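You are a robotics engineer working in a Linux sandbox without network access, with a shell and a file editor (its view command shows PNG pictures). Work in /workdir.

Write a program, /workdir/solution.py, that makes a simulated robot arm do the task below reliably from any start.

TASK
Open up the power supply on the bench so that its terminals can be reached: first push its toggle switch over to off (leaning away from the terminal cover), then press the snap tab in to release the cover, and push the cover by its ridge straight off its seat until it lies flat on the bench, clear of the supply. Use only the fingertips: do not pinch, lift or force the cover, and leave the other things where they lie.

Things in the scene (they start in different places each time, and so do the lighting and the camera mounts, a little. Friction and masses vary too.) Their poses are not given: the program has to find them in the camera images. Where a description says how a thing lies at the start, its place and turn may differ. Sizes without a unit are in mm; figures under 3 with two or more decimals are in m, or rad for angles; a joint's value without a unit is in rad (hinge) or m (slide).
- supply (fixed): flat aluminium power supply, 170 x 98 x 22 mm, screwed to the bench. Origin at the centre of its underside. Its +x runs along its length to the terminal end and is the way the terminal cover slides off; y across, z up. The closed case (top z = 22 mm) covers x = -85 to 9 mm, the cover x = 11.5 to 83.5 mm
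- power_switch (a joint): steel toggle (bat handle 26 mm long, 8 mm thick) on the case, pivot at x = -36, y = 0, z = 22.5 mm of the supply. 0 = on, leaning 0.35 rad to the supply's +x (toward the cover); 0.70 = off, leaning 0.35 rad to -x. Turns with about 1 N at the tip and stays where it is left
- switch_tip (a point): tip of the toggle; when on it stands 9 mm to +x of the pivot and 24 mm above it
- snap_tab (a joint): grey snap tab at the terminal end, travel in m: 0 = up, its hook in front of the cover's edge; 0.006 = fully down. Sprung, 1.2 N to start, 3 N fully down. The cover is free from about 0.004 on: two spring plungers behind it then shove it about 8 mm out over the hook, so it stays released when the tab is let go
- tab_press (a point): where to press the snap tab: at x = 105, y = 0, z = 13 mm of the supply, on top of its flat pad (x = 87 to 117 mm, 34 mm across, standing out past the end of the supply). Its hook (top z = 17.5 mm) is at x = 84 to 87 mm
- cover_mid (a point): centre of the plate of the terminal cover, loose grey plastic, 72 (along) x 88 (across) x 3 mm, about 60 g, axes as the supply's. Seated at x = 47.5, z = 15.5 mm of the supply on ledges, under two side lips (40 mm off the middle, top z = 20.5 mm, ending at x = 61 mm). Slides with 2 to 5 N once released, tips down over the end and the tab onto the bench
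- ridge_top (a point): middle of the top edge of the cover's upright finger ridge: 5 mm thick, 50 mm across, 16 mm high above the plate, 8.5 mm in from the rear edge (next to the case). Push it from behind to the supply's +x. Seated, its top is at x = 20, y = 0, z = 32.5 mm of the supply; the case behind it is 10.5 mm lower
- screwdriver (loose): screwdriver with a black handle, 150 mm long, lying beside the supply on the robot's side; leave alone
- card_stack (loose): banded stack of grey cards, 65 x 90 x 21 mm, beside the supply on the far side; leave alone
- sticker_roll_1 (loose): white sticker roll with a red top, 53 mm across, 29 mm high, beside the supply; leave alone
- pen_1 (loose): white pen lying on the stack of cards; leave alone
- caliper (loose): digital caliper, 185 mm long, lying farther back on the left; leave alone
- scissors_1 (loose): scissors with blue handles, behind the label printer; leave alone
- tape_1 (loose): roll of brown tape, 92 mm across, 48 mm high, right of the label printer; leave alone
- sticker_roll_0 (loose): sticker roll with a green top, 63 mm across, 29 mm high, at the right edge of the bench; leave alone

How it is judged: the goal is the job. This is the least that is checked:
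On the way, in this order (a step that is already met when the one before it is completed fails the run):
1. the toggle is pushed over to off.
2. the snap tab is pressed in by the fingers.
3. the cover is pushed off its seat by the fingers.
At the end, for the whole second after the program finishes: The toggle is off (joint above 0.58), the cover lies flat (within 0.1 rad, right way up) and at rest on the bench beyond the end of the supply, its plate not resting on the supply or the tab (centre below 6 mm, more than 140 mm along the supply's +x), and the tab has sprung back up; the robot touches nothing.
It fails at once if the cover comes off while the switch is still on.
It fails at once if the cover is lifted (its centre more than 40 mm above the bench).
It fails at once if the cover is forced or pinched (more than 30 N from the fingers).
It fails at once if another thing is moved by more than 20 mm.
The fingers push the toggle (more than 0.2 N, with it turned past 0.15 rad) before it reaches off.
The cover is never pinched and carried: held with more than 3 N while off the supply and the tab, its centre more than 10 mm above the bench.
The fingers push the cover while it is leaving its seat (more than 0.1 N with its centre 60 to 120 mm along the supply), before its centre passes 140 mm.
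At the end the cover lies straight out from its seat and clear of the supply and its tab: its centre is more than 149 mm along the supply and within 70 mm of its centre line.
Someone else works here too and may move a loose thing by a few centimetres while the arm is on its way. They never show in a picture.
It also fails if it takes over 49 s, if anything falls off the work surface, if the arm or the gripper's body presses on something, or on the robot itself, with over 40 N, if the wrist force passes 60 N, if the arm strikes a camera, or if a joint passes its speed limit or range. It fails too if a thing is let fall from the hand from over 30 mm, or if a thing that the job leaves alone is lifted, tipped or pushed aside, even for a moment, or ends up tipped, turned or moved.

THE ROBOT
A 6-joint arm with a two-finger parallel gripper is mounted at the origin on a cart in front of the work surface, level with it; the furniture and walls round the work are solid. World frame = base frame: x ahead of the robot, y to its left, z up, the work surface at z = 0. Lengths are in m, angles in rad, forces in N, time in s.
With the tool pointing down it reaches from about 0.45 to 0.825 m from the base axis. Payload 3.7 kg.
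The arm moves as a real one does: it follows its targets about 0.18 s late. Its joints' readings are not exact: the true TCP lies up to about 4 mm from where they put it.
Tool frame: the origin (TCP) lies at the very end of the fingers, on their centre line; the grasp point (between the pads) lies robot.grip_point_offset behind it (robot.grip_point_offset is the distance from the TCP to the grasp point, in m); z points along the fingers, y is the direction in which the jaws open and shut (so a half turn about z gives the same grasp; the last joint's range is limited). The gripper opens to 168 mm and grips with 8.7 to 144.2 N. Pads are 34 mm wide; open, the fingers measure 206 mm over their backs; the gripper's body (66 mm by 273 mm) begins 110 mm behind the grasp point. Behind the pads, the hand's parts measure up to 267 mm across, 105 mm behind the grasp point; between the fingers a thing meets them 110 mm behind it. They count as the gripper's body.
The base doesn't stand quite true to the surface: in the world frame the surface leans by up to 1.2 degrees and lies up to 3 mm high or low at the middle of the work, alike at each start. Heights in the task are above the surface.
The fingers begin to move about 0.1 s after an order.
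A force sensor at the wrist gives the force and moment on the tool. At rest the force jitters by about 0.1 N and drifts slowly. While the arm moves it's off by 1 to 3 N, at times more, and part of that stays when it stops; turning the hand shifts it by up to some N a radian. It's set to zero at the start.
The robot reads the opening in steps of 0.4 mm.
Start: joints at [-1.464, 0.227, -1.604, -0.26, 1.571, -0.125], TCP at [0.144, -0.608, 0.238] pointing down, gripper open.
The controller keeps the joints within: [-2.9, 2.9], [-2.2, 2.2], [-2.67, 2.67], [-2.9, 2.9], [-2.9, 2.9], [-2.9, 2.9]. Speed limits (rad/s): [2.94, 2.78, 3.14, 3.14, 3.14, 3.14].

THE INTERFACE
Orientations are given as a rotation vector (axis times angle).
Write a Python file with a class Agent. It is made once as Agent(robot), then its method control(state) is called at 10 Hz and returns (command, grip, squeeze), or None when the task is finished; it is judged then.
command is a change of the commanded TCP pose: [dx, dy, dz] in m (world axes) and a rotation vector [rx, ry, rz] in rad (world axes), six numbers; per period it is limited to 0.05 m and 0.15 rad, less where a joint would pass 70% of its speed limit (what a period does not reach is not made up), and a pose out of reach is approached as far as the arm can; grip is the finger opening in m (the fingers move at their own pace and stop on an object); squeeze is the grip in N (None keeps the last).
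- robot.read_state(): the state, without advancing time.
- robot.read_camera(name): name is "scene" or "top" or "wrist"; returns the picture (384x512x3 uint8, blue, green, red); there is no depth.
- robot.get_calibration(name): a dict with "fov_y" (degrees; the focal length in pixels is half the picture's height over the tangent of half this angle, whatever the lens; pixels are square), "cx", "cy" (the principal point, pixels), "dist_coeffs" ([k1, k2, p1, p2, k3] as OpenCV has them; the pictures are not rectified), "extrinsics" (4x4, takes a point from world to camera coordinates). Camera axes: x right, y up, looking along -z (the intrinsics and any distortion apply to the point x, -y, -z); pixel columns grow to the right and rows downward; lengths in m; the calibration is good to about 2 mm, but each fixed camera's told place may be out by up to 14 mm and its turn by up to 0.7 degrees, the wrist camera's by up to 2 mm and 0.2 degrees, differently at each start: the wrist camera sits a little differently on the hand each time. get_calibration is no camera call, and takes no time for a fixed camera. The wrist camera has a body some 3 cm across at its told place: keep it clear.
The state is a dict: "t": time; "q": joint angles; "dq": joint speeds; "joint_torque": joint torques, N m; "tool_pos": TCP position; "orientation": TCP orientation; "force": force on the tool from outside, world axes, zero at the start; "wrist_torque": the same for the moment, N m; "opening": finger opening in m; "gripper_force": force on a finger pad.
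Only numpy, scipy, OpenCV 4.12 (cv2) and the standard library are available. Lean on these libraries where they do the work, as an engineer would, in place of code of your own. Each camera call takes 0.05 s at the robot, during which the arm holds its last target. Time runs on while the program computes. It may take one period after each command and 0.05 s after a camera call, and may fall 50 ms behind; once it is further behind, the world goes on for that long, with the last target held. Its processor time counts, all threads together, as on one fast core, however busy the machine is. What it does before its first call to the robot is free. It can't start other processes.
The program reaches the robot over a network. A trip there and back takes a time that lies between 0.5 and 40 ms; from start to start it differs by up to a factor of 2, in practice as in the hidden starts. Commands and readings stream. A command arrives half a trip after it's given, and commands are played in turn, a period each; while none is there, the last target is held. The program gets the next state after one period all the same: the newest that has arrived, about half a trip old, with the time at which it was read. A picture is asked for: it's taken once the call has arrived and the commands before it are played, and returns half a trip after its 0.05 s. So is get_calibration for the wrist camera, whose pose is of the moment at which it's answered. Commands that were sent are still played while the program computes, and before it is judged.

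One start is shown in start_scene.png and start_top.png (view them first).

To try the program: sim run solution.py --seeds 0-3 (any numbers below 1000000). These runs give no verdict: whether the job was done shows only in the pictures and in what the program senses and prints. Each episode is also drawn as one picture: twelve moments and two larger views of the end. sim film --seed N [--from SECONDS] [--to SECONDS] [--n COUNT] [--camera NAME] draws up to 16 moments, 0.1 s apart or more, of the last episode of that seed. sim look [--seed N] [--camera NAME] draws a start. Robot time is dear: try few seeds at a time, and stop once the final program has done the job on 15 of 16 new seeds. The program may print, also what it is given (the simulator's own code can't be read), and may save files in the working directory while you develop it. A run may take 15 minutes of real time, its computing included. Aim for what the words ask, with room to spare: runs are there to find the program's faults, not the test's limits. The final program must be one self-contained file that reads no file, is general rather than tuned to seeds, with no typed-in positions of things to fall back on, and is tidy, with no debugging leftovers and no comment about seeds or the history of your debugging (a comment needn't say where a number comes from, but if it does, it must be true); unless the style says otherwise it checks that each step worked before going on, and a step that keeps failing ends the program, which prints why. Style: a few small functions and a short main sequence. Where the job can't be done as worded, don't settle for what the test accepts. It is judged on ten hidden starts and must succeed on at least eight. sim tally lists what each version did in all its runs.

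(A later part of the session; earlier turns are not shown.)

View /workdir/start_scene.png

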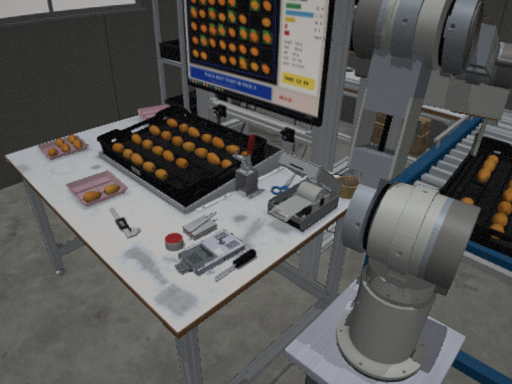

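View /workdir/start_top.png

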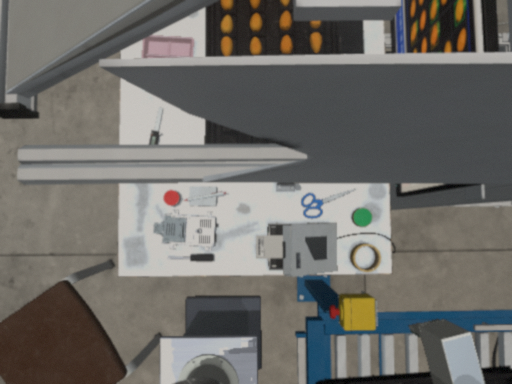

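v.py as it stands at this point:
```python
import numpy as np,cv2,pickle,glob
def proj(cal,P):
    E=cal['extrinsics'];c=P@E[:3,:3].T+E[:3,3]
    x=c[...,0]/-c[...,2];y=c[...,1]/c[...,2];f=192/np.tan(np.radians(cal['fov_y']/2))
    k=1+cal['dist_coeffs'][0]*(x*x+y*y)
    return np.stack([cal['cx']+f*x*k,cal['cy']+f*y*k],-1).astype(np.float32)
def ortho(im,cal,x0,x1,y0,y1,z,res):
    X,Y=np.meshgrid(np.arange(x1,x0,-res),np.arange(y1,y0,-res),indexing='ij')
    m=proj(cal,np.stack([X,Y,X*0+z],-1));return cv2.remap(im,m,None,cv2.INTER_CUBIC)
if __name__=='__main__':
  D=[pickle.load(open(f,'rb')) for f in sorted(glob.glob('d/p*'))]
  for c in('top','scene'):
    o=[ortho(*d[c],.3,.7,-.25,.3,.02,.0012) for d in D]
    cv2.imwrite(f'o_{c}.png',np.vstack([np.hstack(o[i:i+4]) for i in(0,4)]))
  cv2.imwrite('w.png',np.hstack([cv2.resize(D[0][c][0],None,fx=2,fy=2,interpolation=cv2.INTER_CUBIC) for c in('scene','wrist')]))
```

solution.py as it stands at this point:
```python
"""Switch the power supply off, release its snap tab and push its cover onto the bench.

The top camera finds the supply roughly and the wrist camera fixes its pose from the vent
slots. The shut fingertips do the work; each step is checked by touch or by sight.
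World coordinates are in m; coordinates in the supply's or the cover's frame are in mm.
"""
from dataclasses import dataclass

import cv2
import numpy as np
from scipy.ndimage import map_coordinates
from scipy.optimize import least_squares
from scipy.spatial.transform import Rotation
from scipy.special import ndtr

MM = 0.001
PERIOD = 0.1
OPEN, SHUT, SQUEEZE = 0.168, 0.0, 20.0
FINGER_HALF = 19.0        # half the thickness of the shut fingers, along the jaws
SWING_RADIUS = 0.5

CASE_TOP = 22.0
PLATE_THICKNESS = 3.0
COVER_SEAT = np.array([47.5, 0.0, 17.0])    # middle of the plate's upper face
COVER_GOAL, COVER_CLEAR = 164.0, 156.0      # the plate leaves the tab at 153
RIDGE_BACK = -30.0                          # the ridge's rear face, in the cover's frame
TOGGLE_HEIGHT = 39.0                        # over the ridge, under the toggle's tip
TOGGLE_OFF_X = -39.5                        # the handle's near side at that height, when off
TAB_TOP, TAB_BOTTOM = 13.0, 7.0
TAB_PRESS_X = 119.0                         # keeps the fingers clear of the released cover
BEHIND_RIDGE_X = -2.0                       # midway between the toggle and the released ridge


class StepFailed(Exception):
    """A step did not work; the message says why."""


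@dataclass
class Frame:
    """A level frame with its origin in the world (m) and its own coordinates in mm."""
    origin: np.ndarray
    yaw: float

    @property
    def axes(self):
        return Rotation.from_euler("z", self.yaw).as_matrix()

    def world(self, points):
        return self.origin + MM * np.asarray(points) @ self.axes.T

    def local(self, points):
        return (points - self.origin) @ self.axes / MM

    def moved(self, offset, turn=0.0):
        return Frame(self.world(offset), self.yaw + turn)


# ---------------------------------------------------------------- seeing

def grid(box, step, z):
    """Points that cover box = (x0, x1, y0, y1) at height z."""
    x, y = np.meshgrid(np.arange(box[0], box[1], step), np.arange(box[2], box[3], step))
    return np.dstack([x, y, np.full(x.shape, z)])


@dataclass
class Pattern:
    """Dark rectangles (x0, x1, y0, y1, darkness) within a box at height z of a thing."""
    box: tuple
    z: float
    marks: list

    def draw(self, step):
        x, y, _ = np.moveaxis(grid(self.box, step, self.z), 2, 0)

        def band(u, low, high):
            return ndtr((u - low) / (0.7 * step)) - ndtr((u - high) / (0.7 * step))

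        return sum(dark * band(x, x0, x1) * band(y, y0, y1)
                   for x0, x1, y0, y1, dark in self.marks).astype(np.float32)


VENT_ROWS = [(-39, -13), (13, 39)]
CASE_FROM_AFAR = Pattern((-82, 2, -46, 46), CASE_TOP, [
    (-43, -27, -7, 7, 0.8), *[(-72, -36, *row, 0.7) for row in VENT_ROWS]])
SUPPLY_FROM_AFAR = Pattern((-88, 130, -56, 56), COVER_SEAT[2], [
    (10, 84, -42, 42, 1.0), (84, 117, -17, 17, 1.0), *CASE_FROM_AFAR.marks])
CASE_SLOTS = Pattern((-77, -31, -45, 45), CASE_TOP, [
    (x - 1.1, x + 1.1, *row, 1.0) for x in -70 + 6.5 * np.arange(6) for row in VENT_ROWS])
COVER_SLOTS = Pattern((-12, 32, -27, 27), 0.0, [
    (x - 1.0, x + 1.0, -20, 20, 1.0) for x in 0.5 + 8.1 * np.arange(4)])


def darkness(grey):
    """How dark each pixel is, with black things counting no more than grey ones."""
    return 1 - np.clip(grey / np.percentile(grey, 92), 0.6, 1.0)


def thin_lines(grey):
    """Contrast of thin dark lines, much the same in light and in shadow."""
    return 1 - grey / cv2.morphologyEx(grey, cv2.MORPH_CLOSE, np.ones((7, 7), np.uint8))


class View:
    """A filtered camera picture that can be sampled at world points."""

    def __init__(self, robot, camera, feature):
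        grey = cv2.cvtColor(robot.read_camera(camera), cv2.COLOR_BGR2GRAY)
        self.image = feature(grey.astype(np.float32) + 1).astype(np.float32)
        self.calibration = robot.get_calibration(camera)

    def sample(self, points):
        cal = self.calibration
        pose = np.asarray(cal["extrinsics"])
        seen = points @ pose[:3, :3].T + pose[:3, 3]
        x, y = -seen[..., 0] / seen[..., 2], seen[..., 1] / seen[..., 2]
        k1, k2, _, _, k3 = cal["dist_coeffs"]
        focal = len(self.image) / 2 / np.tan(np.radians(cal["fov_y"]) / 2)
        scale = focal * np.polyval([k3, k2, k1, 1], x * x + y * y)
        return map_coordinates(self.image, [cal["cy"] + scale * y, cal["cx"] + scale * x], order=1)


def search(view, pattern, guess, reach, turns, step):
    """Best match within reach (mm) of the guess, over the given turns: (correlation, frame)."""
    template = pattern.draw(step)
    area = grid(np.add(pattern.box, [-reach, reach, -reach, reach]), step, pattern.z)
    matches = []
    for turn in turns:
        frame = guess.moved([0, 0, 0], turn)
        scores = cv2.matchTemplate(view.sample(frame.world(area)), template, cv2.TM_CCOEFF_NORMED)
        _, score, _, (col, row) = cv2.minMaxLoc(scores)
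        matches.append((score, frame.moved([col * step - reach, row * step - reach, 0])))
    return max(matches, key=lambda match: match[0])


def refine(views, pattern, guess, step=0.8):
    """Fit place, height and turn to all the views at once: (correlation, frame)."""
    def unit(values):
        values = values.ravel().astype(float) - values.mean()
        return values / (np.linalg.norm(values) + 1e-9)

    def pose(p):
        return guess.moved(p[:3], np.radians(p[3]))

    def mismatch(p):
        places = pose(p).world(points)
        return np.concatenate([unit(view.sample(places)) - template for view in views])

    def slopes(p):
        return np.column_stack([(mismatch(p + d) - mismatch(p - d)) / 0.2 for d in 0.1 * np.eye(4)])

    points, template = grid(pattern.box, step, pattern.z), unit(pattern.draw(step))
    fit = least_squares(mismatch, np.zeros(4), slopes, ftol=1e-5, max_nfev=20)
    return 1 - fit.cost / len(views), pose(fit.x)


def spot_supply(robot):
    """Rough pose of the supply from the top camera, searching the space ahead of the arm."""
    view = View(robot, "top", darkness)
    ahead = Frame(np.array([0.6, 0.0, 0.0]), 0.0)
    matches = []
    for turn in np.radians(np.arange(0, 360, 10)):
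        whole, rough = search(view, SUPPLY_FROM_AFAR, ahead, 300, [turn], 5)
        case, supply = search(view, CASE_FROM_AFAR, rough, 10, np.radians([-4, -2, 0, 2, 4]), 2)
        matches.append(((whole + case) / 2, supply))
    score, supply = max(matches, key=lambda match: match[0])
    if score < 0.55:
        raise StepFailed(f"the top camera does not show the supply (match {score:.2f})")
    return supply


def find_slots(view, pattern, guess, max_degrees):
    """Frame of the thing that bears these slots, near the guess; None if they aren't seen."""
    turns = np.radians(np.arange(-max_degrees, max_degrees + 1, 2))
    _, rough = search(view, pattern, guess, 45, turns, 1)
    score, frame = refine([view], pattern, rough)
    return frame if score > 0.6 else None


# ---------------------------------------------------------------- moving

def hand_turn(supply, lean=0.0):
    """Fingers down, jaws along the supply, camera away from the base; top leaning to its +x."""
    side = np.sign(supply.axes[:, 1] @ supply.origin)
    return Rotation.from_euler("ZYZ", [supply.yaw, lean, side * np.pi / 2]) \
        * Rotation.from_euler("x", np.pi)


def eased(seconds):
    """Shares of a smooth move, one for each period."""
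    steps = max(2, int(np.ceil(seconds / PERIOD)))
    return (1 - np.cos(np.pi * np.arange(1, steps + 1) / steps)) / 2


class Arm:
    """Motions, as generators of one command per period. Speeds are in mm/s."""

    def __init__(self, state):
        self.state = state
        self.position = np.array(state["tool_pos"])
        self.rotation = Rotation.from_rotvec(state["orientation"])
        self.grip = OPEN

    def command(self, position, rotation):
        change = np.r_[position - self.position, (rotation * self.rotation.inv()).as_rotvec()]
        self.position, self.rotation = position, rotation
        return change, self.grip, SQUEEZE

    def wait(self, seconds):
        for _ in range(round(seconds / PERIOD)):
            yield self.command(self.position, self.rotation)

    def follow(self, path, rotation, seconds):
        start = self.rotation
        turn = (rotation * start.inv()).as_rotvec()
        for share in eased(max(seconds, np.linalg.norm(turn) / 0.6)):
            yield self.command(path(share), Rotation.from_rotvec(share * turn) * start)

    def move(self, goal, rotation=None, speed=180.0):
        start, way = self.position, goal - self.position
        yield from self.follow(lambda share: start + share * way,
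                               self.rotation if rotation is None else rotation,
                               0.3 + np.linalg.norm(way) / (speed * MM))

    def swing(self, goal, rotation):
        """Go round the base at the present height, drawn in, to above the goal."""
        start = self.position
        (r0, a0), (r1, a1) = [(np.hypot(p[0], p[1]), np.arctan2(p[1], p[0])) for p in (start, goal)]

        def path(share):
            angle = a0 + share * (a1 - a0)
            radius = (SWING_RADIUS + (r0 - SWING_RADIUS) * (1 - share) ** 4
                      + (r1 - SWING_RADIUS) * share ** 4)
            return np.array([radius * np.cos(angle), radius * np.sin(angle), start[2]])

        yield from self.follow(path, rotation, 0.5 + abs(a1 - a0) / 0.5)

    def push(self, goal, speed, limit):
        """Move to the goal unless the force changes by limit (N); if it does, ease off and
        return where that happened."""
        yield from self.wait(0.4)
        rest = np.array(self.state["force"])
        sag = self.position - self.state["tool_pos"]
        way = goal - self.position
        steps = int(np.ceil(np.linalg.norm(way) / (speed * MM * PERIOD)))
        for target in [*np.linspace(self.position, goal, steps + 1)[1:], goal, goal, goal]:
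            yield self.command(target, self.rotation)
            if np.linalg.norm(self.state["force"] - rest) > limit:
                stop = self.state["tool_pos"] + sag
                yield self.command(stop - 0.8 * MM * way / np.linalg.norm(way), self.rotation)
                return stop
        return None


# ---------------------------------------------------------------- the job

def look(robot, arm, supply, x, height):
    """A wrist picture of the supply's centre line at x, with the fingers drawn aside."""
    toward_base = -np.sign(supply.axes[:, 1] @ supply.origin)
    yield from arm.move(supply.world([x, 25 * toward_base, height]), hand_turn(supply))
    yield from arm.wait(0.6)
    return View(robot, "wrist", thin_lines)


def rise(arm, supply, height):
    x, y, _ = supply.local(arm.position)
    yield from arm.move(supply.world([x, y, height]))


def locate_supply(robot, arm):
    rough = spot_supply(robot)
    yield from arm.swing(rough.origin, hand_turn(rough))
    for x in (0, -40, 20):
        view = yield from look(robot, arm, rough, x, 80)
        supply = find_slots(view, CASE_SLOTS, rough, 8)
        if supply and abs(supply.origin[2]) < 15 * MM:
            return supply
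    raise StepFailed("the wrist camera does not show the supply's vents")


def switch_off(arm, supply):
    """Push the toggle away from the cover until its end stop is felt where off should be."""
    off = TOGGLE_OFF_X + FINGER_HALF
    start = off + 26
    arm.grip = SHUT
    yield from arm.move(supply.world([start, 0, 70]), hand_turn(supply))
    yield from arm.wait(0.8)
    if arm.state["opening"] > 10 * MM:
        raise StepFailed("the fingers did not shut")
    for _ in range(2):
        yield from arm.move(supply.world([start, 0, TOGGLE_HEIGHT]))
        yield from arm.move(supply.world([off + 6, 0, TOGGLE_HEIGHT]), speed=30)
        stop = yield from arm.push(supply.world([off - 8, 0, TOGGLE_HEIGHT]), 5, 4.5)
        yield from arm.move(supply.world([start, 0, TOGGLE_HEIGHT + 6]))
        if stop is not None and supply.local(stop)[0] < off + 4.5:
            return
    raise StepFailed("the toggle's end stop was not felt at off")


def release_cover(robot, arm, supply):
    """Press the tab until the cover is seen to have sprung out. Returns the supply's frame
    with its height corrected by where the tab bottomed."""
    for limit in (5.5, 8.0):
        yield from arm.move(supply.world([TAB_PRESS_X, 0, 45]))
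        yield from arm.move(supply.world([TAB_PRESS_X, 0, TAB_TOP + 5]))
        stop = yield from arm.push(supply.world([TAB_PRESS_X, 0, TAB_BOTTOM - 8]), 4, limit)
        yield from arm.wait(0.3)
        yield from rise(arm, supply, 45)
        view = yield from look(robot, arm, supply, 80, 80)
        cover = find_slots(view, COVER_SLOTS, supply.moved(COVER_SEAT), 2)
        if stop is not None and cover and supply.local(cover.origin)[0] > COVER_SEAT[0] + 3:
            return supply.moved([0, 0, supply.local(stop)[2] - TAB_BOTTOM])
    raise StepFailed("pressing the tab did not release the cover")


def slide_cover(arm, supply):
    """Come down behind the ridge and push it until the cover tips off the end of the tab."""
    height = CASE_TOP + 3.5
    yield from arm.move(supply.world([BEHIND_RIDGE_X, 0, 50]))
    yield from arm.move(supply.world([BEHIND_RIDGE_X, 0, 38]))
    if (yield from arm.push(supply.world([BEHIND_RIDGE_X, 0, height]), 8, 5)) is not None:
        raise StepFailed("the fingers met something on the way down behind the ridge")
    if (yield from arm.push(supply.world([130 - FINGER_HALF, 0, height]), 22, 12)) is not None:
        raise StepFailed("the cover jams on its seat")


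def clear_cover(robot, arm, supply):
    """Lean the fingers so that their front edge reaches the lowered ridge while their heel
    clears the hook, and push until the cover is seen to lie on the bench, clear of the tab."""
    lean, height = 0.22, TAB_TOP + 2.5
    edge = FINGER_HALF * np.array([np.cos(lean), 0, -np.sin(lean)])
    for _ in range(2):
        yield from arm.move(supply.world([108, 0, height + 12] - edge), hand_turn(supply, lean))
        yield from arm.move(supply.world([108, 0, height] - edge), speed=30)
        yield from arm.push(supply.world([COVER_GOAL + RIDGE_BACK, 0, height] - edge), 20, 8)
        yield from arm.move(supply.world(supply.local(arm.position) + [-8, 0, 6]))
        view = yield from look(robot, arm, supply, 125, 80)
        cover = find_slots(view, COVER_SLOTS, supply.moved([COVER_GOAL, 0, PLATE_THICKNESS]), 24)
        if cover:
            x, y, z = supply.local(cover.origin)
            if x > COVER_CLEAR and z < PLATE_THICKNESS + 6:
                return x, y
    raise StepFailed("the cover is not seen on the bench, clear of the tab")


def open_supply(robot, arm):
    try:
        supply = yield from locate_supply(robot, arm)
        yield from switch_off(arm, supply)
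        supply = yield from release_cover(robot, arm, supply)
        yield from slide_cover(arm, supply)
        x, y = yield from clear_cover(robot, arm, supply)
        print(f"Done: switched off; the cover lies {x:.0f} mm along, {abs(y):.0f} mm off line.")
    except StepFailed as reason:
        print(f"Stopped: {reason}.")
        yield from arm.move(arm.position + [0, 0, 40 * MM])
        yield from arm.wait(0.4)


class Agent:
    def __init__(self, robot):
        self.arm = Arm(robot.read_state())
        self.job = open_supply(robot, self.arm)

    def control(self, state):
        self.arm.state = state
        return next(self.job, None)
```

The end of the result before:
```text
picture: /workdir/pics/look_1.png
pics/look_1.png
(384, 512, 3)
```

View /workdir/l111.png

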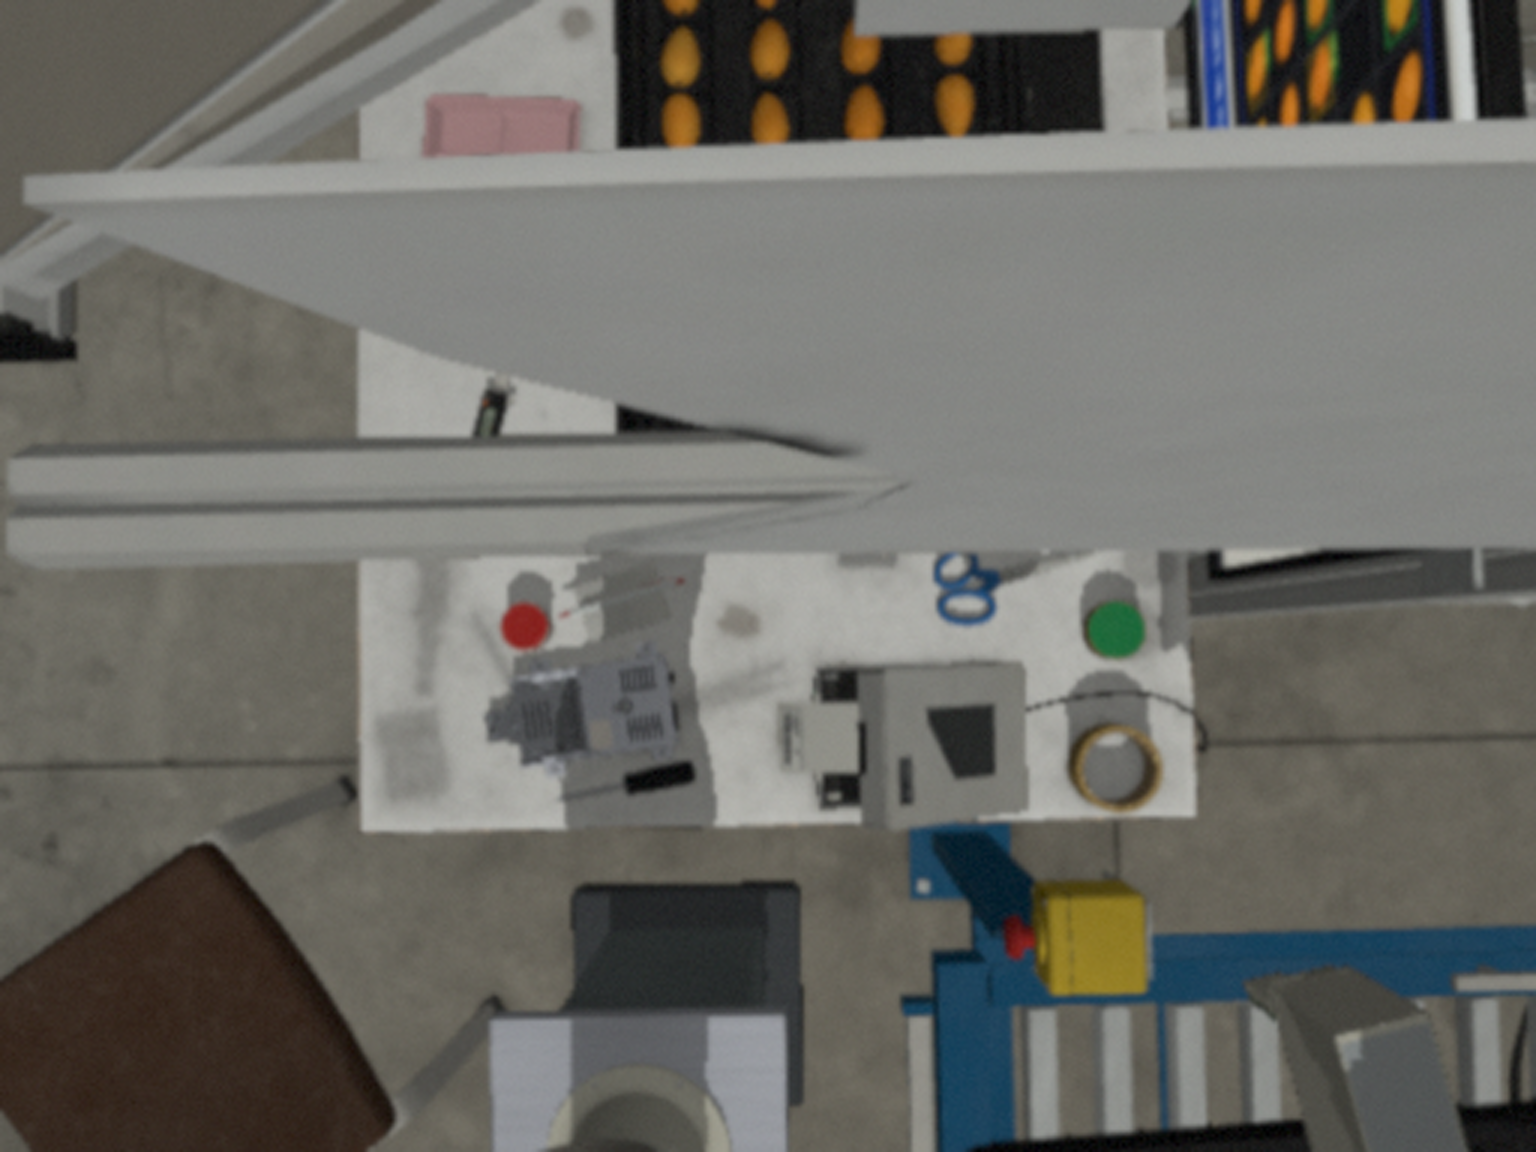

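```bash
cd /workdir; mkdir -p tops; for s in 101 103 106 109 111 113 114 $(seq 200 232); do f=$(sim look --seed $s --camera top | awk '{print $2}'); cp $f tops/$s.png; done
cat > off2.py <<'E'
from solution import *
import pickle,glob,time,sys
from v import proj
cal=pickle.load(open(sorted(glob.glob('d/p*'))[0],'rb'))['top'][1]
class Rb:
    def __init__(s,i):s.i=i
    def read_camera(s,c):return s.i
    def get_calibration(s,c):return cal
def feat(k,cap):
    def f(g):
        g=cv2.GaussianBlur(g,(0,0),.7)
        return np.minimum(cap,1-g/cv2.morphologyEx(g,cv2.MORPH_CLOSE,np.ones((k,k),np.uint8)))
    return f
P=Pattern((-82,80,-44,44),20.,[(46,74,-20,20,.7),*CASE_FROM_AFAR.marks])
ahead=Frame(np.array([.6,0,0]),0)
for name,pat,k,cap in(('all',P,13,.3),('case',CASE_FROM_AFAR,13,.3),('all',P,11,.3),('all',P,13,.2)):
    o=[];res=[]
    for f in sorted(glob.glob('tops/*')):
        im=cv2.imread(f);v=View(Rb(im),'top',feat(k,cap));m=[]
        for t in np.radians(np.arange(0,360,10)):
            w,r=search(v,pat,ahead,300,[t],4);c,s=search(v,CASE_FROM_AFAR,r,10,np.radians([-4,-2,0,2,4]),2);m.append(((w+c)/2,s))
        b,s=max(m,key=lambda a:a[0]);x=max(a for a,q in m if np.linalg.norm(q.origin-s.origin)>.04 or np.cos(q.yaw-s.yaw)<.8)
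        res.append((round(b-x,2),round(b,2),round(x,2),f[5:8]))
        o.append(cv2.remap(im,proj(cal,s.world(grid((-120,150,-80,80),1.1,20))),None,cv2.INTER_CUBIC))
    print(name,k,cap,sorted(res)[:5],'min',min(r[1] for r in res),'maxfalse',max(r[2] for r in res))
    cv2.imwrite(f'm_{name}{k}_{cap}.png',np.vstack([np.hstack(o[i:i+8]) for i in range(0,40,8)]))
E
python3 off2.py
```

View /workdir/m_case13_0.3.png

```text
all 13 0.3 [(0.05, 0.67, 0.62, '111'), (0.07, 0.72, 0.65, '220'), (0.08, 0.7, 0.62, '208'), (0.08, 0.73, 0.64, '224'), (0.08, 0.75, 0.67, '103')] min 0.67 maxfalse 0.69
case 13 0.3 [(0.12, 0.88, 0.76, '204'), (0.12, 0.89, 0.76, '207'), (0.13, 0.92, 0.78, '215'), (0.13, 0.92, 0.8, '218'), (0.15, 0.88, 0.73, '230')] min 0.88 maxfalse 0.8
all 11 0.3 [(0.05, 0.68, 0.63, '111'), (0.09, 0.76, 0.67, '103'), (0.1, 0.75, 0.65, '220'), (0.1, 0.76, 0.66, '207'), (0.1, 0.77, 0.67, '211')] min 0.68 maxfalse 0.67
all 13 0.2 [(0.02, 0.66, 0.64, '111'), (0.07, 0.75, 0.68, '207'), (0.07, 0.81, 0.74, '226'), (0.08, 0.78, 0.7, '103'), (0.1, 0.76, 0.67, '211')] min 0.66 maxfalse 0.74
```

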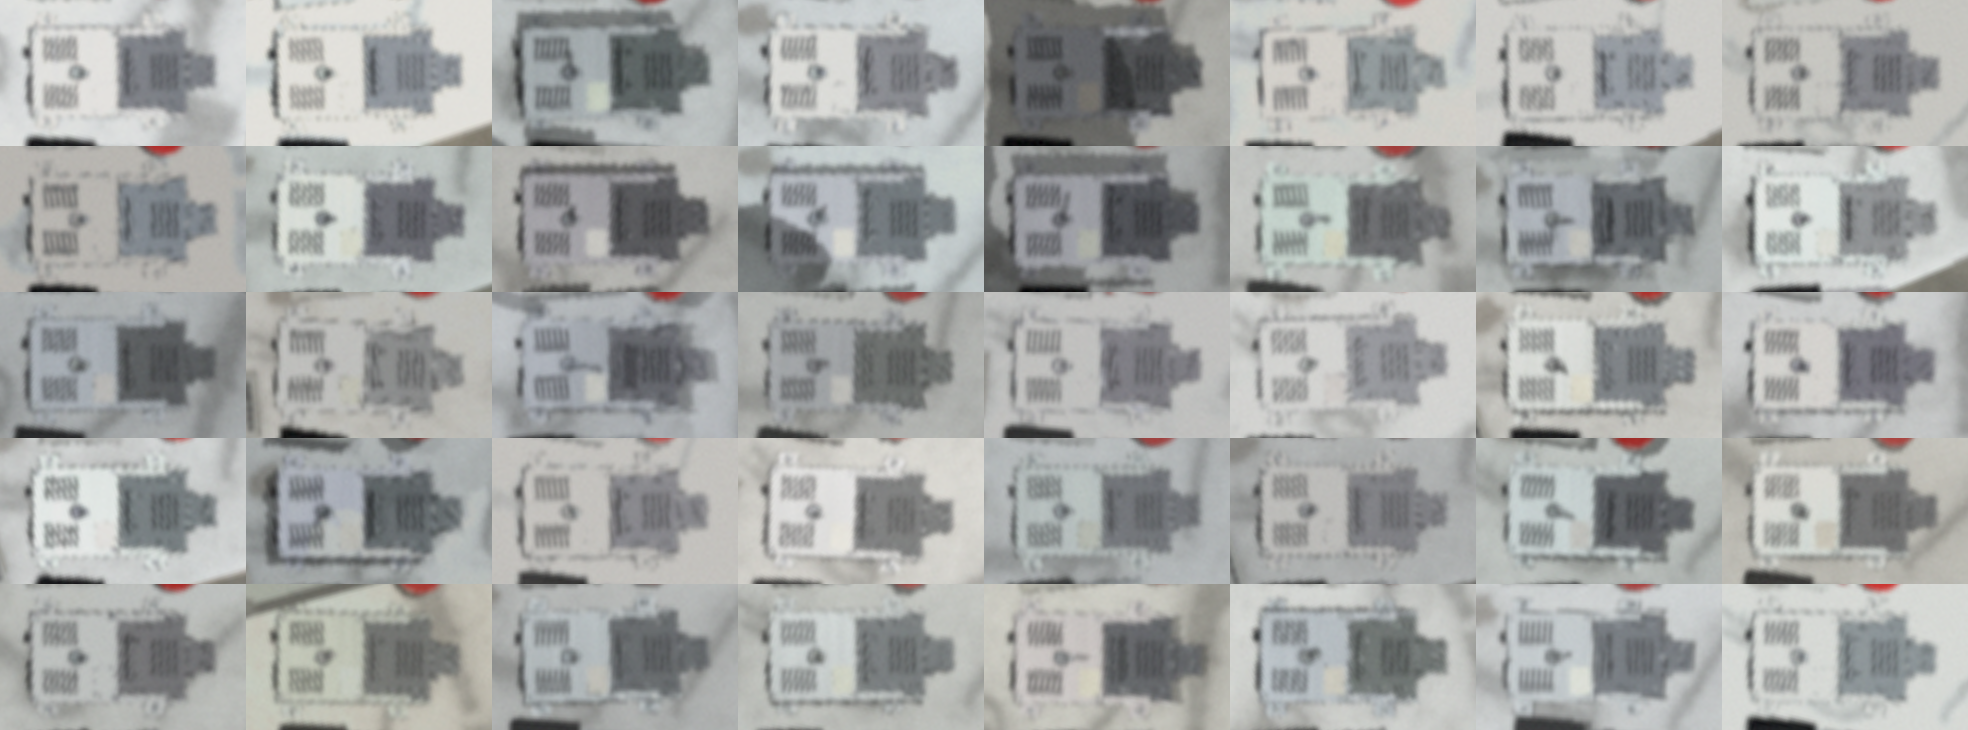

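```bash
cd /workdir; python3 - <<'E'
s=open('solution.py').read()
def rep(a,b):
    global s
    assert s.count(a)==1,a
    s=s.replace(a,b)
def span(a,b,new):
    global s
    i=s.index(a);j=s.index(b,i);s=s[:i]+new+s[j:]
span('SUPPLY_FROM_AFAR = ','CASE_SLOTS =','')
span('def darkness','class View','''def thin_lines(grey, size=7):
    """Contrast of dark marks under size pixels wide, much the same in light and in shadow."""
    return 1 - grey / cv2.morphologyEx(grey, cv2.MORPH_CLOSE, np.ones((size, size), np.uint8))


def dark_patches(grey):
    """Contrast of small dark patches, with black ones counting no more than grey ones."""
    return np.minimum(0.3, thin_lines(cv2.GaussianBlur(grey, (0, 0), 0.7), 13))


''')
span('    view = View(robot, "top"','        raise StepFailed(f"the top','''    view = View(robot, "top", dark_patches)
    ahead = Frame(np.array([0.6, 0.0, 0.0]), 0.0)
    _, rough = search(view, CASE_FROM_AFAR, ahead, 300, np.radians(np.arange(0, 360, 6)), 3)
    score, supply = search(view, CASE_FROM_AFAR, rough, 10, np.radians(np.arange(-5, 6)), 2)
    if score < 0.7:
''')
rep('def refine(views,','def refine(view,')
rep('Fit place, height and turn to all the views at once','Fit place, height and turn to the view')
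rep('''        places = pose(p).world(points)
        return np.concatenate([unit(view.sample(places)) - template for view in views])
''','''        return unit(view.sample(pose(p).world(points))) - template
''')
rep('fit.cost / len(views)','fit.cost')
rep('refine([view],','refine(view,')
rep('''        if supply and abs(supply.origin[2]) < 15 * MM:
            return supply
    raise StepFailed("the wrist camera does not show the supply's vents")''','''        if (supply and abs(supply.origin[2]) < 15 * MM
                and find_slots(view, COVER_SLOTS, supply.moved(COVER_SEAT), 2)):
            return supply
    raise StepFailed("the wrist camera does not show the supply with its cover on")''')
rep("COVER_GOAL, COVER_CLEAR = 164.0, 156.0      # the plate leaves the tab at 153\n",
    "COVER_CLEAR = 155.0                         # the plate leaves the tab at 153\n"
    "COVER_GOAL = 157.5                          # no further: the bench's edge may be near\n")
rep('''    for _ in range(2):
        yield from arm.move(supply.world([108''','''    for goal in (COVER_GOAL, COVER_GOAL + 3):
        yield from arm.move(supply.world([108''')
rep("[COVER_GOAL + RIDGE_BACK","[goal + RIDGE_BACK")
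rep("[COVER_GOAL, 0, PLATE","[goal, 0, PLATE")
open('solution.py','w').write(s)
E
python3 - <<'E'
exec(open('/workdir/off2.py').read().split('def feat')[0])
R=[]
for f in sorted(glob.glob('tops/*')):
    t=time.time();s=spot_supply(Rb(cv2.imread(f)));R.append([*s.origin[:2],np.degrees(s.yaw),time.time()-t])
print(np.min(R,0),np.max(R,0))
E
for s in 101 111; do sim run solution.py --seeds $s; done
python3 -c "
import cv2,glob,os,numpy as np
cv2.imwrite('ends.png',np.vstack([cv2.imread(max(glob.glob(f'pics/film_*_{s}.png'),key=os.path.getmtime))[675:] for s in (101,111)]))"
```

View /workdir/ends.png

```text
[ 4.32099363e-01 -6.43483557e-02  6.60000000e+01  2.20358372e-01] [  0.59401957   0.13927729 113.           0.25988674]
seed 101: ran (33.86 s, 0.44 s of it while the program computed)
  peaks (forces smoothed over 0.04 s; joint_speed as a share of its limit): {'wrist_N': 9.8, 'joint_speed': 0.24}
  printed:
    Done: switched off; the cover lies 159 mm along, 1 mm off line.
seed 101 drawn, picture: /workdir/pics/film_37_101.png
1 run
seed 111: ran (33.67 s, 0.35 s of it while the program computed)
  peaks (forces smoothed over 0.04 s; joint_speed as a share of its limit): {'wrist_N': 12.28, 'joint_speed': 0.25}
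  printed:
    Done: switched off; the cover lies 159 mm along, 0 mm off line.
seed 111 drawn, picture: /workdir/pics/film_38_111.png
1 run
```

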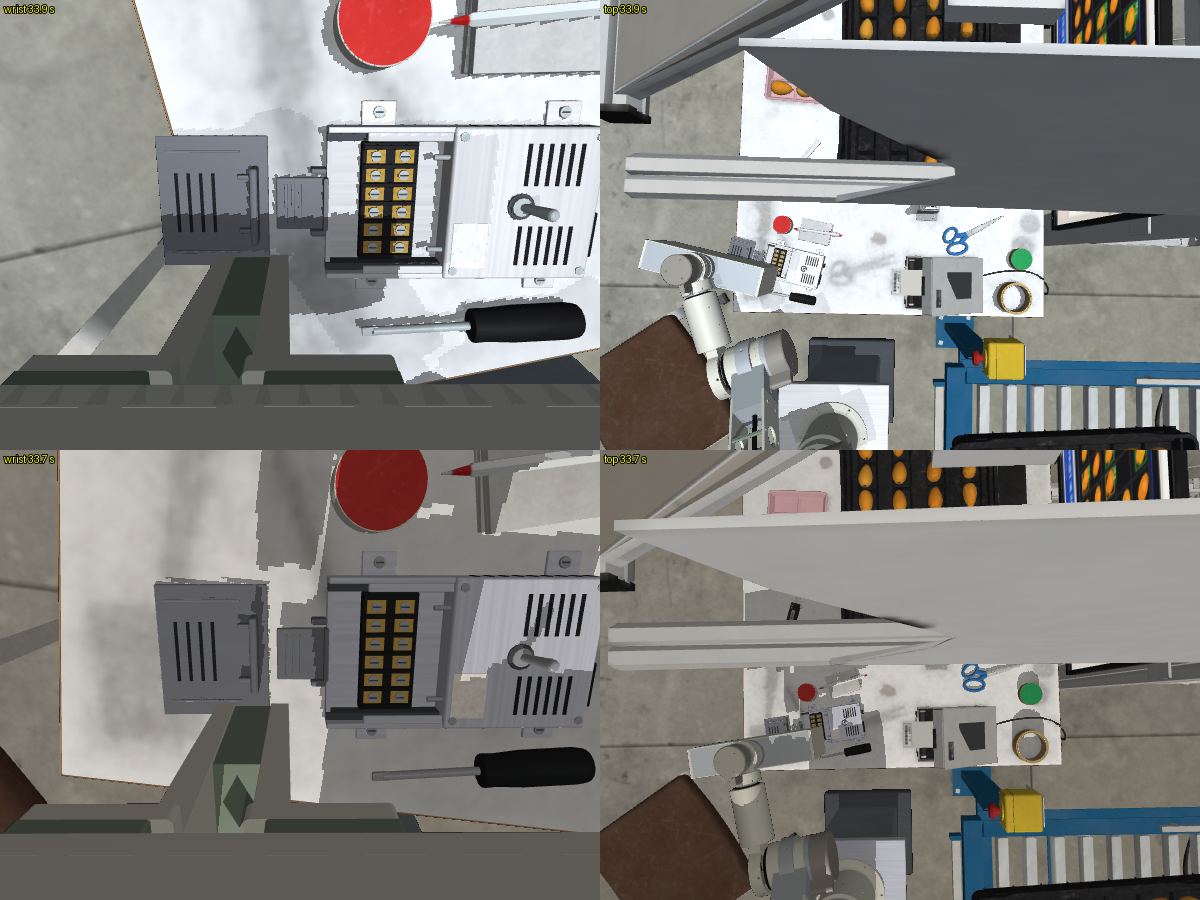

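```bash
cd /workdir; sim run solution.py --seeds 300-307 | grep -v -e drawn -e printed | tee a.log; grep -q Stopped a.log || sim run solution.py --seeds 308-315 | grep -v -e drawn -e printed; python3 - <<'E'
import cv2,glob,numpy as np
o=[]
for s in range(300,316):
    f=glob.glob(f'pics/film_*_{s}.png')
    if not f: print('no film',s);continue
    a=cv2.resize(cv2.imread(f[0])[675:,:600],(500,375),interpolation=cv2.INTER_AREA);cv2.putText(a,str(s),(10,360),0,1,(0,255,255),2);o.append(a)
cv2.imwrite('ends.png',np.vstack([np.hstack(o[i:i+4]) for i in range(0,len(o),4)]))
E
sim tally; sed -n '1,35p;/- the job/,$p' solution.py
```

View /workdir/ends.png

```text
seed 300: ran (33.46 s, 0.44 s of it while the program computed)
  peaks (forces smoothed over 0.04 s; joint_speed as a share of its limit): {'wrist_N': 9.88, 'joint_speed': 0.24}
    Done: switched off; the cover lies 157 mm along, 0 mm off line.
seed 301: ran (33.78 s, 0.47 s of it while the program computed)
  peaks (forces smoothed over 0.04 s; joint_speed as a share of its limit): {'wrist_N': 14.75, 'joint_speed': 0.25}
    Done: switched off; the cover lies 160 mm along, 0 mm off line.
seed 302: ran (33.65 s, 0.43 s of it while the program computed)
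  peaks (forces smoothed over 0.04 s; joint_speed as a share of its limit): {'wrist_N': 12.58, 'joint_speed': 0.24}
    Done: switched off; the cover lies 159 mm along, 0 mm off line.
seed 303: ran (33.16 s, 0.44 s of it while the program computed)
  peaks (forces smoothed over 0.04 s; joint_speed as a share of its limit): {'wrist_N': 13.59, 'joint_speed': 0.23}
    Done: switched off; the cover lies 158 mm along, 0 mm off line.
seed 304: ran (33.82 s, 0.4 s of it while the program computed)
  peaks (forces smoothed over 0.04 s; joint_speed as a share of its limit): {'wrist_N': 13.08, 'joint_speed': 0.25}
    Done: switched off; the cover lies 160 mm along, 0 mm off line.
seed 305: ran (32.6 s, 0.38 s of it while the program computed)
  peaks (forces smoothed over 0.04 s; joint_speed as a share of its limit): {'wrist_N': 13.69, 'joint_speed': 0.23}
    Done: switched off; the cover lies 158 mm along, 0 mm off line.
seed 306: ran (33.24 s, 0.42 s of it while the program computed)
  peaks (forces smoothed over 0.04 s; joint_speed as a share of its limit): {'wrist_N': 13.18, 'joint_speed': 0.24}
    Done: switched off; the cover lies 158 mm along, 0 mm off line.
seed 307: ran (33.12 s, 0.4 s of it while the program computed)
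  peaks (forces smoothed over 0.04 s; joint_speed as a share of its limit): {'wrist_N': 12.81, 'joint_speed': 0.25}
    Done: switched off; the cover lies 157 mm along, 0 mm off line.
8 run
seed 308: ran (33.54 s, 0.42 s of it while the program computed)
  peaks (forces smoothed over 0.04 s; joint_speed as a share of its limit): {'wrist_N': 9.25, 'joint_speed': 0.23}
    Done: switched off; the cover lies 160 mm along, 0 mm off line.
seed 309: ran (33.52 s, 0.51 s of it while the program computed)
  peaks (forces smoothed over 0.04 s; joint_speed as a share of its limit): {'wrist_N': 9.95, 'joint_speed': 0.23}
    Done: switched off; the cover lies 159 mm along, 0 mm off line.
seed 310: ran (33.23 s, 0.42 s of it while the program computed)
  peaks (forces smoothed over 0.04 s; joint_speed as a share of its limit): {'wrist_N': 13.97, 'joint_speed': 0.24}
    Done: switched off; the cover lies 159 mm along, 0 mm off line.
seed 311: ran (32.92 s, 0.41 s of it while the program computed)
  peaks (forces smoothed over 0.04 s; joint_speed as a share of its limit): {'wrist_N': 12.64, 'joint_speed': 0.25}
    Done: switched off; the cover lies 159 mm along, 0 mm off line.
seed 312: ran (33.47 s, 0.45 s of it while the program computed)
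  peaks (forces smoothed over 0.04 s; joint_speed as a share of its limit): {'wrist_N': 10.15, 'joint_speed': 0.24}
    Done: switched off; the cover lies 157 mm along, 0 mm off line.
seed 313: ran (33.43 s, 0.42 s of it while the program computed)
  peaks (forces smoothed over 0.04 s; joint_speed as a share of its limit): {'wrist_N': 11.5, 'joint_speed': 0.25}
    Done: switched off; the cover lies 160 mm along, 0 mm off line.
seed 314: ran (33.68 s, 0.47 s of it while the program computed)
  peaks (forces smoothed over 0.04 s; joint_speed as a share of its limit): {'wrist_N': 12.71, 'joint_speed': 0.24}
    Done: switched off; the cover lies 159 mm along, 0 mm off line.
seed 315: ran (33.63 s, 0.52 s of it while the program computed)
  peaks (forces smoothed over 0.04 s; joint_speed as a share of its limit): {'wrist_N': 10.99, 'joint_speed': 0.23}
    Done: switched off; the cover lies 158 mm along, 0 mm off line.
8 run
version 1, probe.py: 8 runs, on seeds 0-7; peak wrist force 0 N, highest fall 0 mm, largest shift of a thing to be left alone 0 mm
version 2, probe2.py: 4 runs, on seeds 0-3; peak wrist force 1 N, highest fall 0 mm, largest shift of a thing to be left alone 0 mm
version 3, logged.py: 2 runs, on seeds 0-1; peak wrist force 30 N, highest fall 1 mm, largest shift of a thing to be left alone 0 mm
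version 4, logged.py: 6 runs, on seeds 2-7; peak wrist force 13 N, highest fall 2 mm, largest shift of a thing to be left alone 0 mm
version 5, solution.py: 16 runs, on seeds 100-115; peak wrist force 15 N, highest fall 2 mm, largest shift of a thing to be left alone 0 mm
version 6, solution.py as it stands: 18 runs, on seeds 101,111,300-315; peak wrist force 15 N, highest fall 2 mm, largest shift of a thing to be left alone 0 mm
"""Switch the power supply off, release its snap tab and push its cover onto the bench.

The top camera finds the supply roughly and the wrist camera fixes its pose from the vent
slots. The shut fingertips do the work; each step is checked by touch or by sight.
World coordinates are in m; coordinates in the supply's or the cover's frame are in mm.
"""
from dataclasses import dataclass

import cv2
import numpy as np
from scipy.ndimage import map_coordinates
from scipy.optimize import least_squares
from scipy.spatial.transform import Rotation
from scipy.special import ndtr

MM = 0.001
PERIOD = 0.1
OPEN, SHUT, SQUEEZE = 0.168, 0.0, 20.0
FINGER_HALF = 19.0        # half the thickness of the shut fingers, along the jaws
SWING_RADIUS = 0.5

CASE_TOP = 22.0
PLATE_THICKNESS = 3.0
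COVER_SEAT = np.array([47.5, 0.0, 17.0])    # middle of the plate's upper face
COVER_CLEAR = 155.0                         # the plate leaves the tab at 153
COVER_GOAL = 157.5                          # no further: the bench's edge may be near
RIDGE_BACK = -30.0                          # the ridge's rear face, in the cover's frame
TOGGLE_HEIGHT = 39.0                        # over the ridge, under the toggle's tip
TOGGLE_OFF_X = -39.5                        # the handle's near side at that height, when off
TAB_TOP, TAB_BOTTOM = 13.0, 7.0
TAB_PRESS_X = 119.0                         # keeps the fingers clear of the released cover
BEHIND_RIDGE_X = -2.0                       # midway between the toggle and the released ridge


class StepFailed(Exception):
# ---------------------------------------------------------------- the job

def look(robot, arm, supply, x, height):
    """A wrist picture of the supply's centre line at x, with the fingers drawn aside."""
    toward_base = -np.sign(supply.axes[:, 1] @ supply.origin)
    yield from arm.move(supply.world([x, 25 * toward_base, height]), hand_turn(supply))
    yield from arm.wait(0.6)
    return View(robot, "wrist", thin_lines)


def rise(arm, supply, height):
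    x, y, _ = supply.local(arm.position)
    yield from arm.move(supply.world([x, y, height]))


def locate_supply(robot, arm):
    rough = spot_supply(robot)
    yield from arm.swing(rough.origin, hand_turn(rough))
    for x in (0, -40, 20):
        view = yield from look(robot, arm, rough, x, 80)
        supply = find_slots(view, CASE_SLOTS, rough, 8)
        if (supply and abs(supply.origin[2]) < 15 * MM
                and find_slots(view, COVER_SLOTS, supply.moved(COVER_SEAT), 2)):
            return supply
    raise StepFailed("the wrist camera does not show the supply with its cover on")


def switch_off(arm, supply):
    """Push the toggle away from the cover until its end stop is felt where off should be."""
    off = TOGGLE_OFF_X + FINGER_HALF
    start = off + 26
    arm.grip = SHUT
    yield from arm.move(supply.world([start, 0, 70]), hand_turn(supply))
    yield from arm.wait(0.8)
    if arm.state["opening"] > 10 * MM:
        raise StepFailed("the fingers did not shut")
    for _ in range(2):
        yield from arm.move(supply.world([start, 0, TOGGLE_HEIGHT]))
        yield from arm.move(supply.world([off + 6, 0, TOGGLE_HEIGHT]), speed=30)
        stop = yield from arm.push(supply.world([off - 8, 0, TOGGLE_HEIGHT]), 5, 4.5)
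        yield from arm.move(supply.world([start, 0, TOGGLE_HEIGHT + 6]))
        if stop is not None and supply.local(stop)[0] < off + 4.5:
            return
    raise StepFailed("the toggle's end stop was not felt at off")


def release_cover(robot, arm, supply):
    """Press the tab until the cover is seen to have sprung out. Returns the supply's frame
    with its height corrected by where the tab bottomed."""
    for limit in (5.5, 8.0):
        yield from arm.move(supply.world([TAB_PRESS_X, 0, 45]))
        yield from arm.move(supply.world([TAB_PRESS_X, 0, TAB_TOP + 5]))
        stop = yield from arm.push(supply.world([TAB_PRESS_X, 0, TAB_BOTTOM - 8]), 4, limit)
        yield from arm.wait(0.3)
        yield from rise(arm, supply, 45)
        view = yield from look(robot, arm, supply, 80, 80)
        cover = find_slots(view, COVER_SLOTS, supply.moved(COVER_SEAT), 2)
        if stop is not None and cover and supply.local(cover.origin)[0] > COVER_SEAT[0] + 3:
            return supply.moved([0, 0, supply.local(stop)[2] - TAB_BOTTOM])
    raise StepFailed("pressing the tab did not release the cover")


def slide_cover(arm, supply):
    """Come down behind the ridge and push it until the cover tips off the end of the tab."""
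    height = CASE_TOP + 3.5
    yield from arm.move(supply.world([BEHIND_RIDGE_X, 0, 50]))
    yield from arm.move(supply.world([BEHIND_RIDGE_X, 0, 38]))
    if (yield from arm.push(supply.world([BEHIND_RIDGE_X, 0, height]), 8, 5)) is not None:
        raise StepFailed("the fingers met something on the way down behind the ridge")
    if (yield from arm.push(supply.world([130 - FINGER_HALF, 0, height]), 22, 12)) is not None:
        raise StepFailed("the cover jams on its seat")


def clear_cover(robot, arm, supply):
    """Lean the fingers so that their front edge reaches the lowered ridge while their heel
    clears the hook, and push until the cover is seen to lie on the bench, clear of the tab."""
    lean, height = 0.22, TAB_TOP + 2.5
    edge = FINGER_HALF * np.array([np.cos(lean), 0, -np.sin(lean)])
    for goal in (COVER_GOAL, COVER_GOAL + 3):
        yield from arm.move(supply.world([108, 0, height + 12] - edge), hand_turn(supply, lean))
        yield from arm.move(supply.world([108, 0, height] - edge), speed=30)
        yield from arm.push(supply.world([goal + RIDGE_BACK, 0, height] - edge), 20, 8)
        yield from arm.move(supply.world(supply.local(arm.position) + [-8, 0, 6]))
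        view = yield from look(robot, arm, supply, 125, 80)
        cover = find_slots(view, COVER_SLOTS, supply.moved([goal, 0, PLATE_THICKNESS]), 24)
        if cover:
            x, y, z = supply.local(cover.origin)
            if x > COVER_CLEAR and z < PLATE_THICKNESS + 6:
                return x, y
    raise StepFailed("the cover is not seen on the bench, clear of the tab")


def open_supply(robot, arm):
    try:
        supply = yield from locate_supply(robot, arm)
        yield from switch_off(arm, supply)
        supply = yield from release_cover(robot, arm, supply)
        yield from slide_cover(arm, supply)
        x, y = yield from clear_cover(robot, arm, supply)
        print(f"Done: switched off; the cover lies {x:.0f} mm along, {abs(y):.0f} mm off line.")
    except StepFailed as reason:
        print(f"Stopped: {reason}.")
        yield from arm.move(arm.position + [0, 0, 40 * MM])
        yield from arm.wait(0.4)


class Agent:
    def __init__(self, robot):
        self.arm = Arm(robot.read_state())
        self.job = open_supply(robot, self.arm)

    def control(self, state):
        self.arm.state = state
        return next(self.job, None)
```

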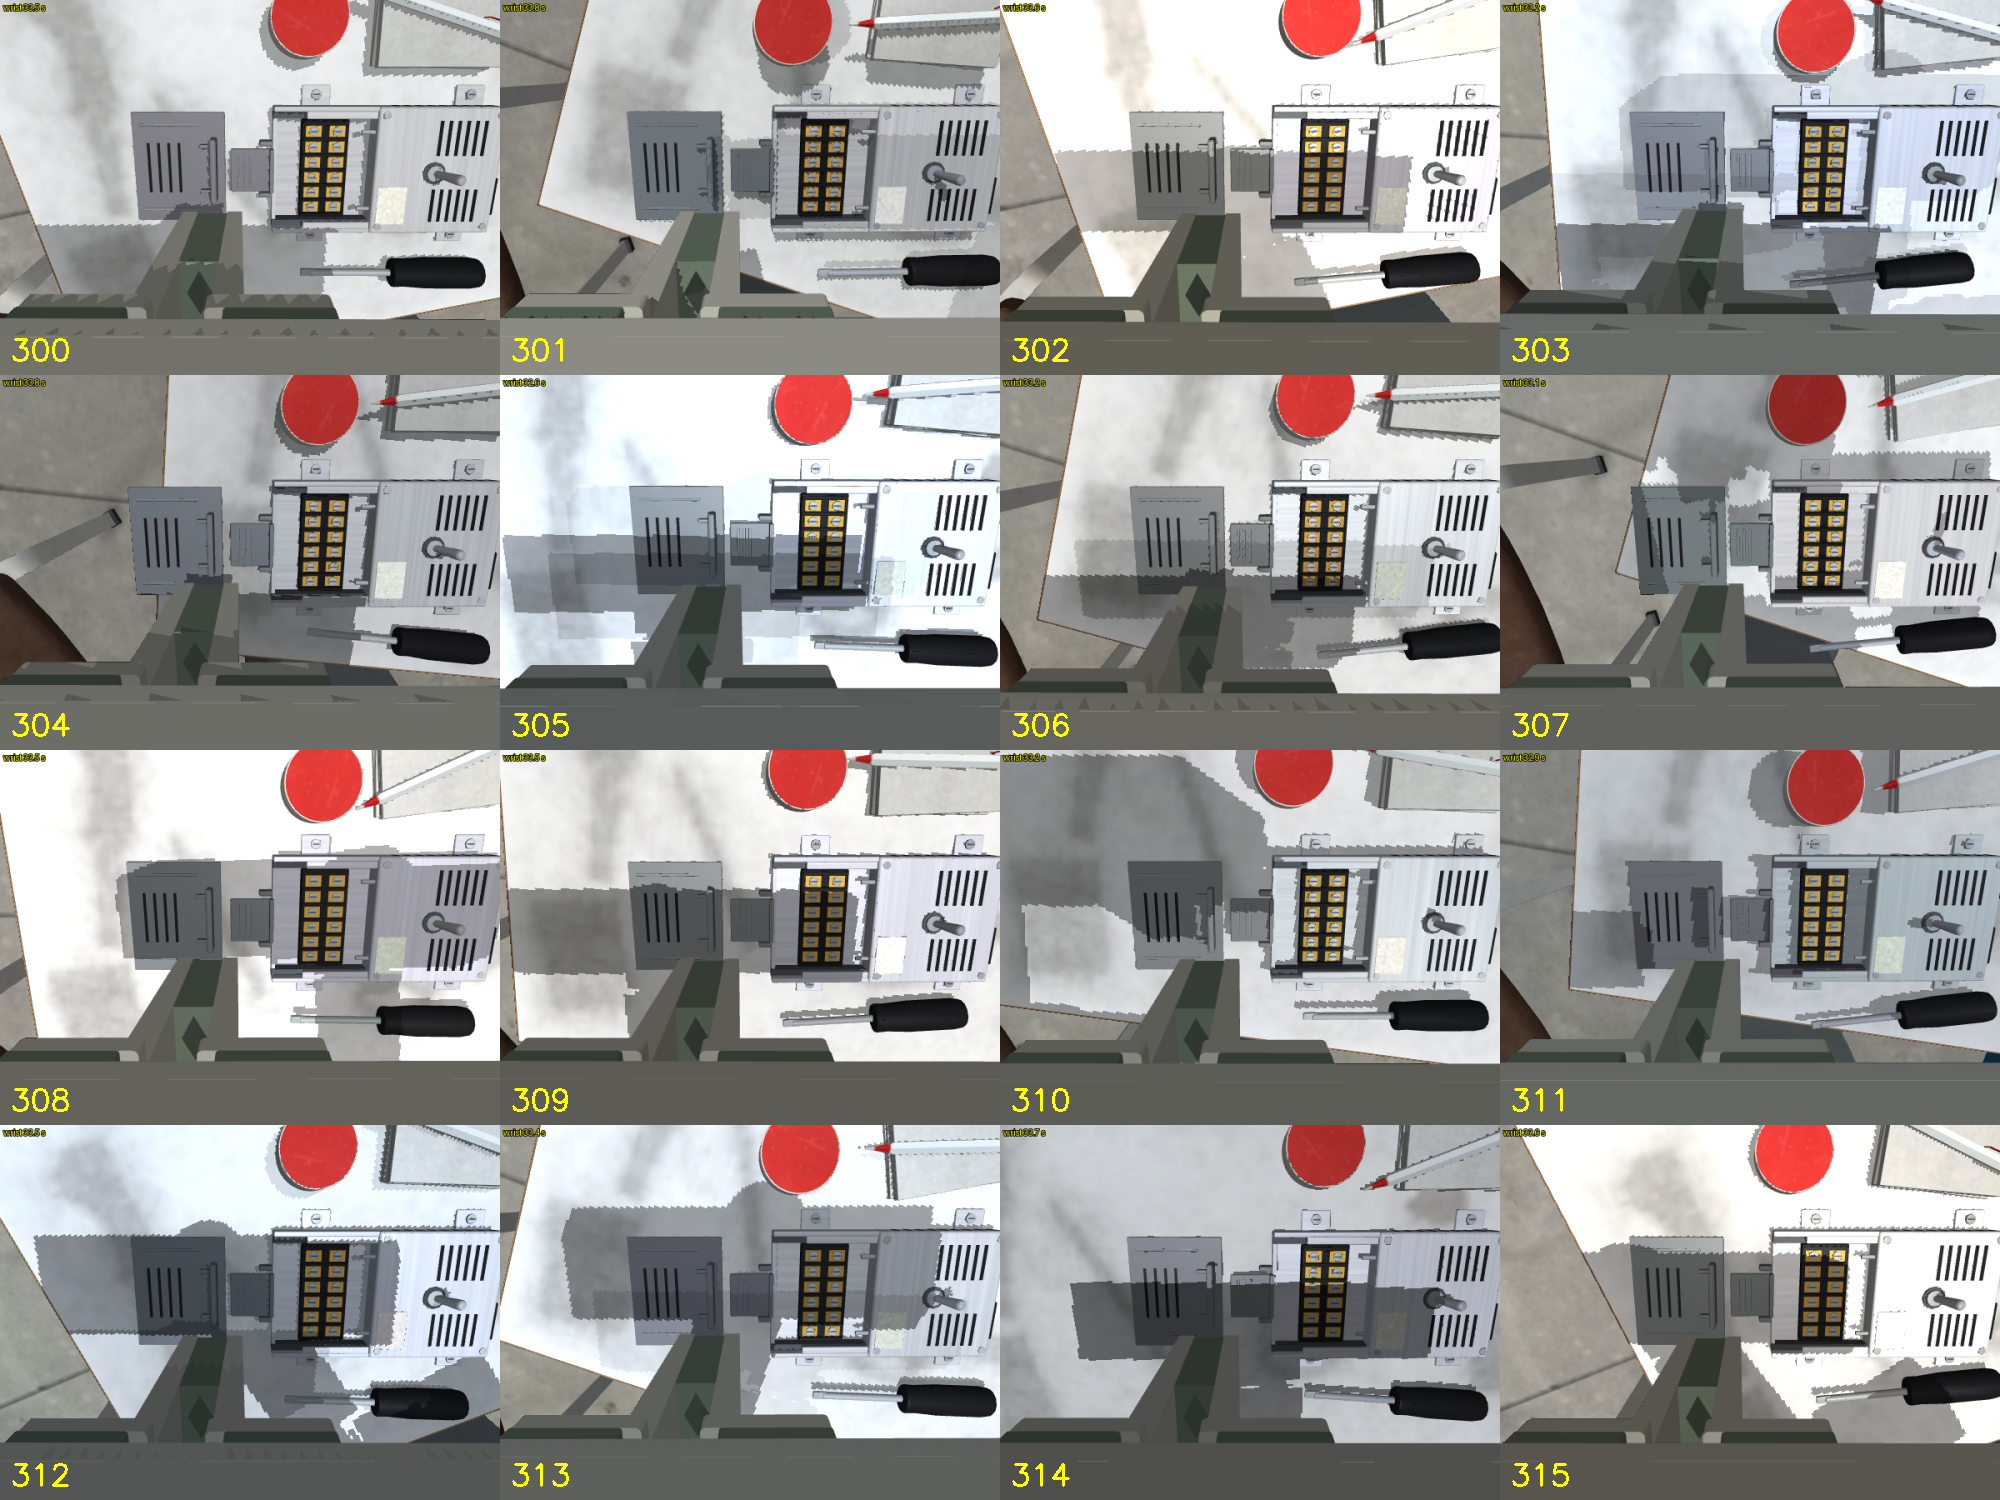

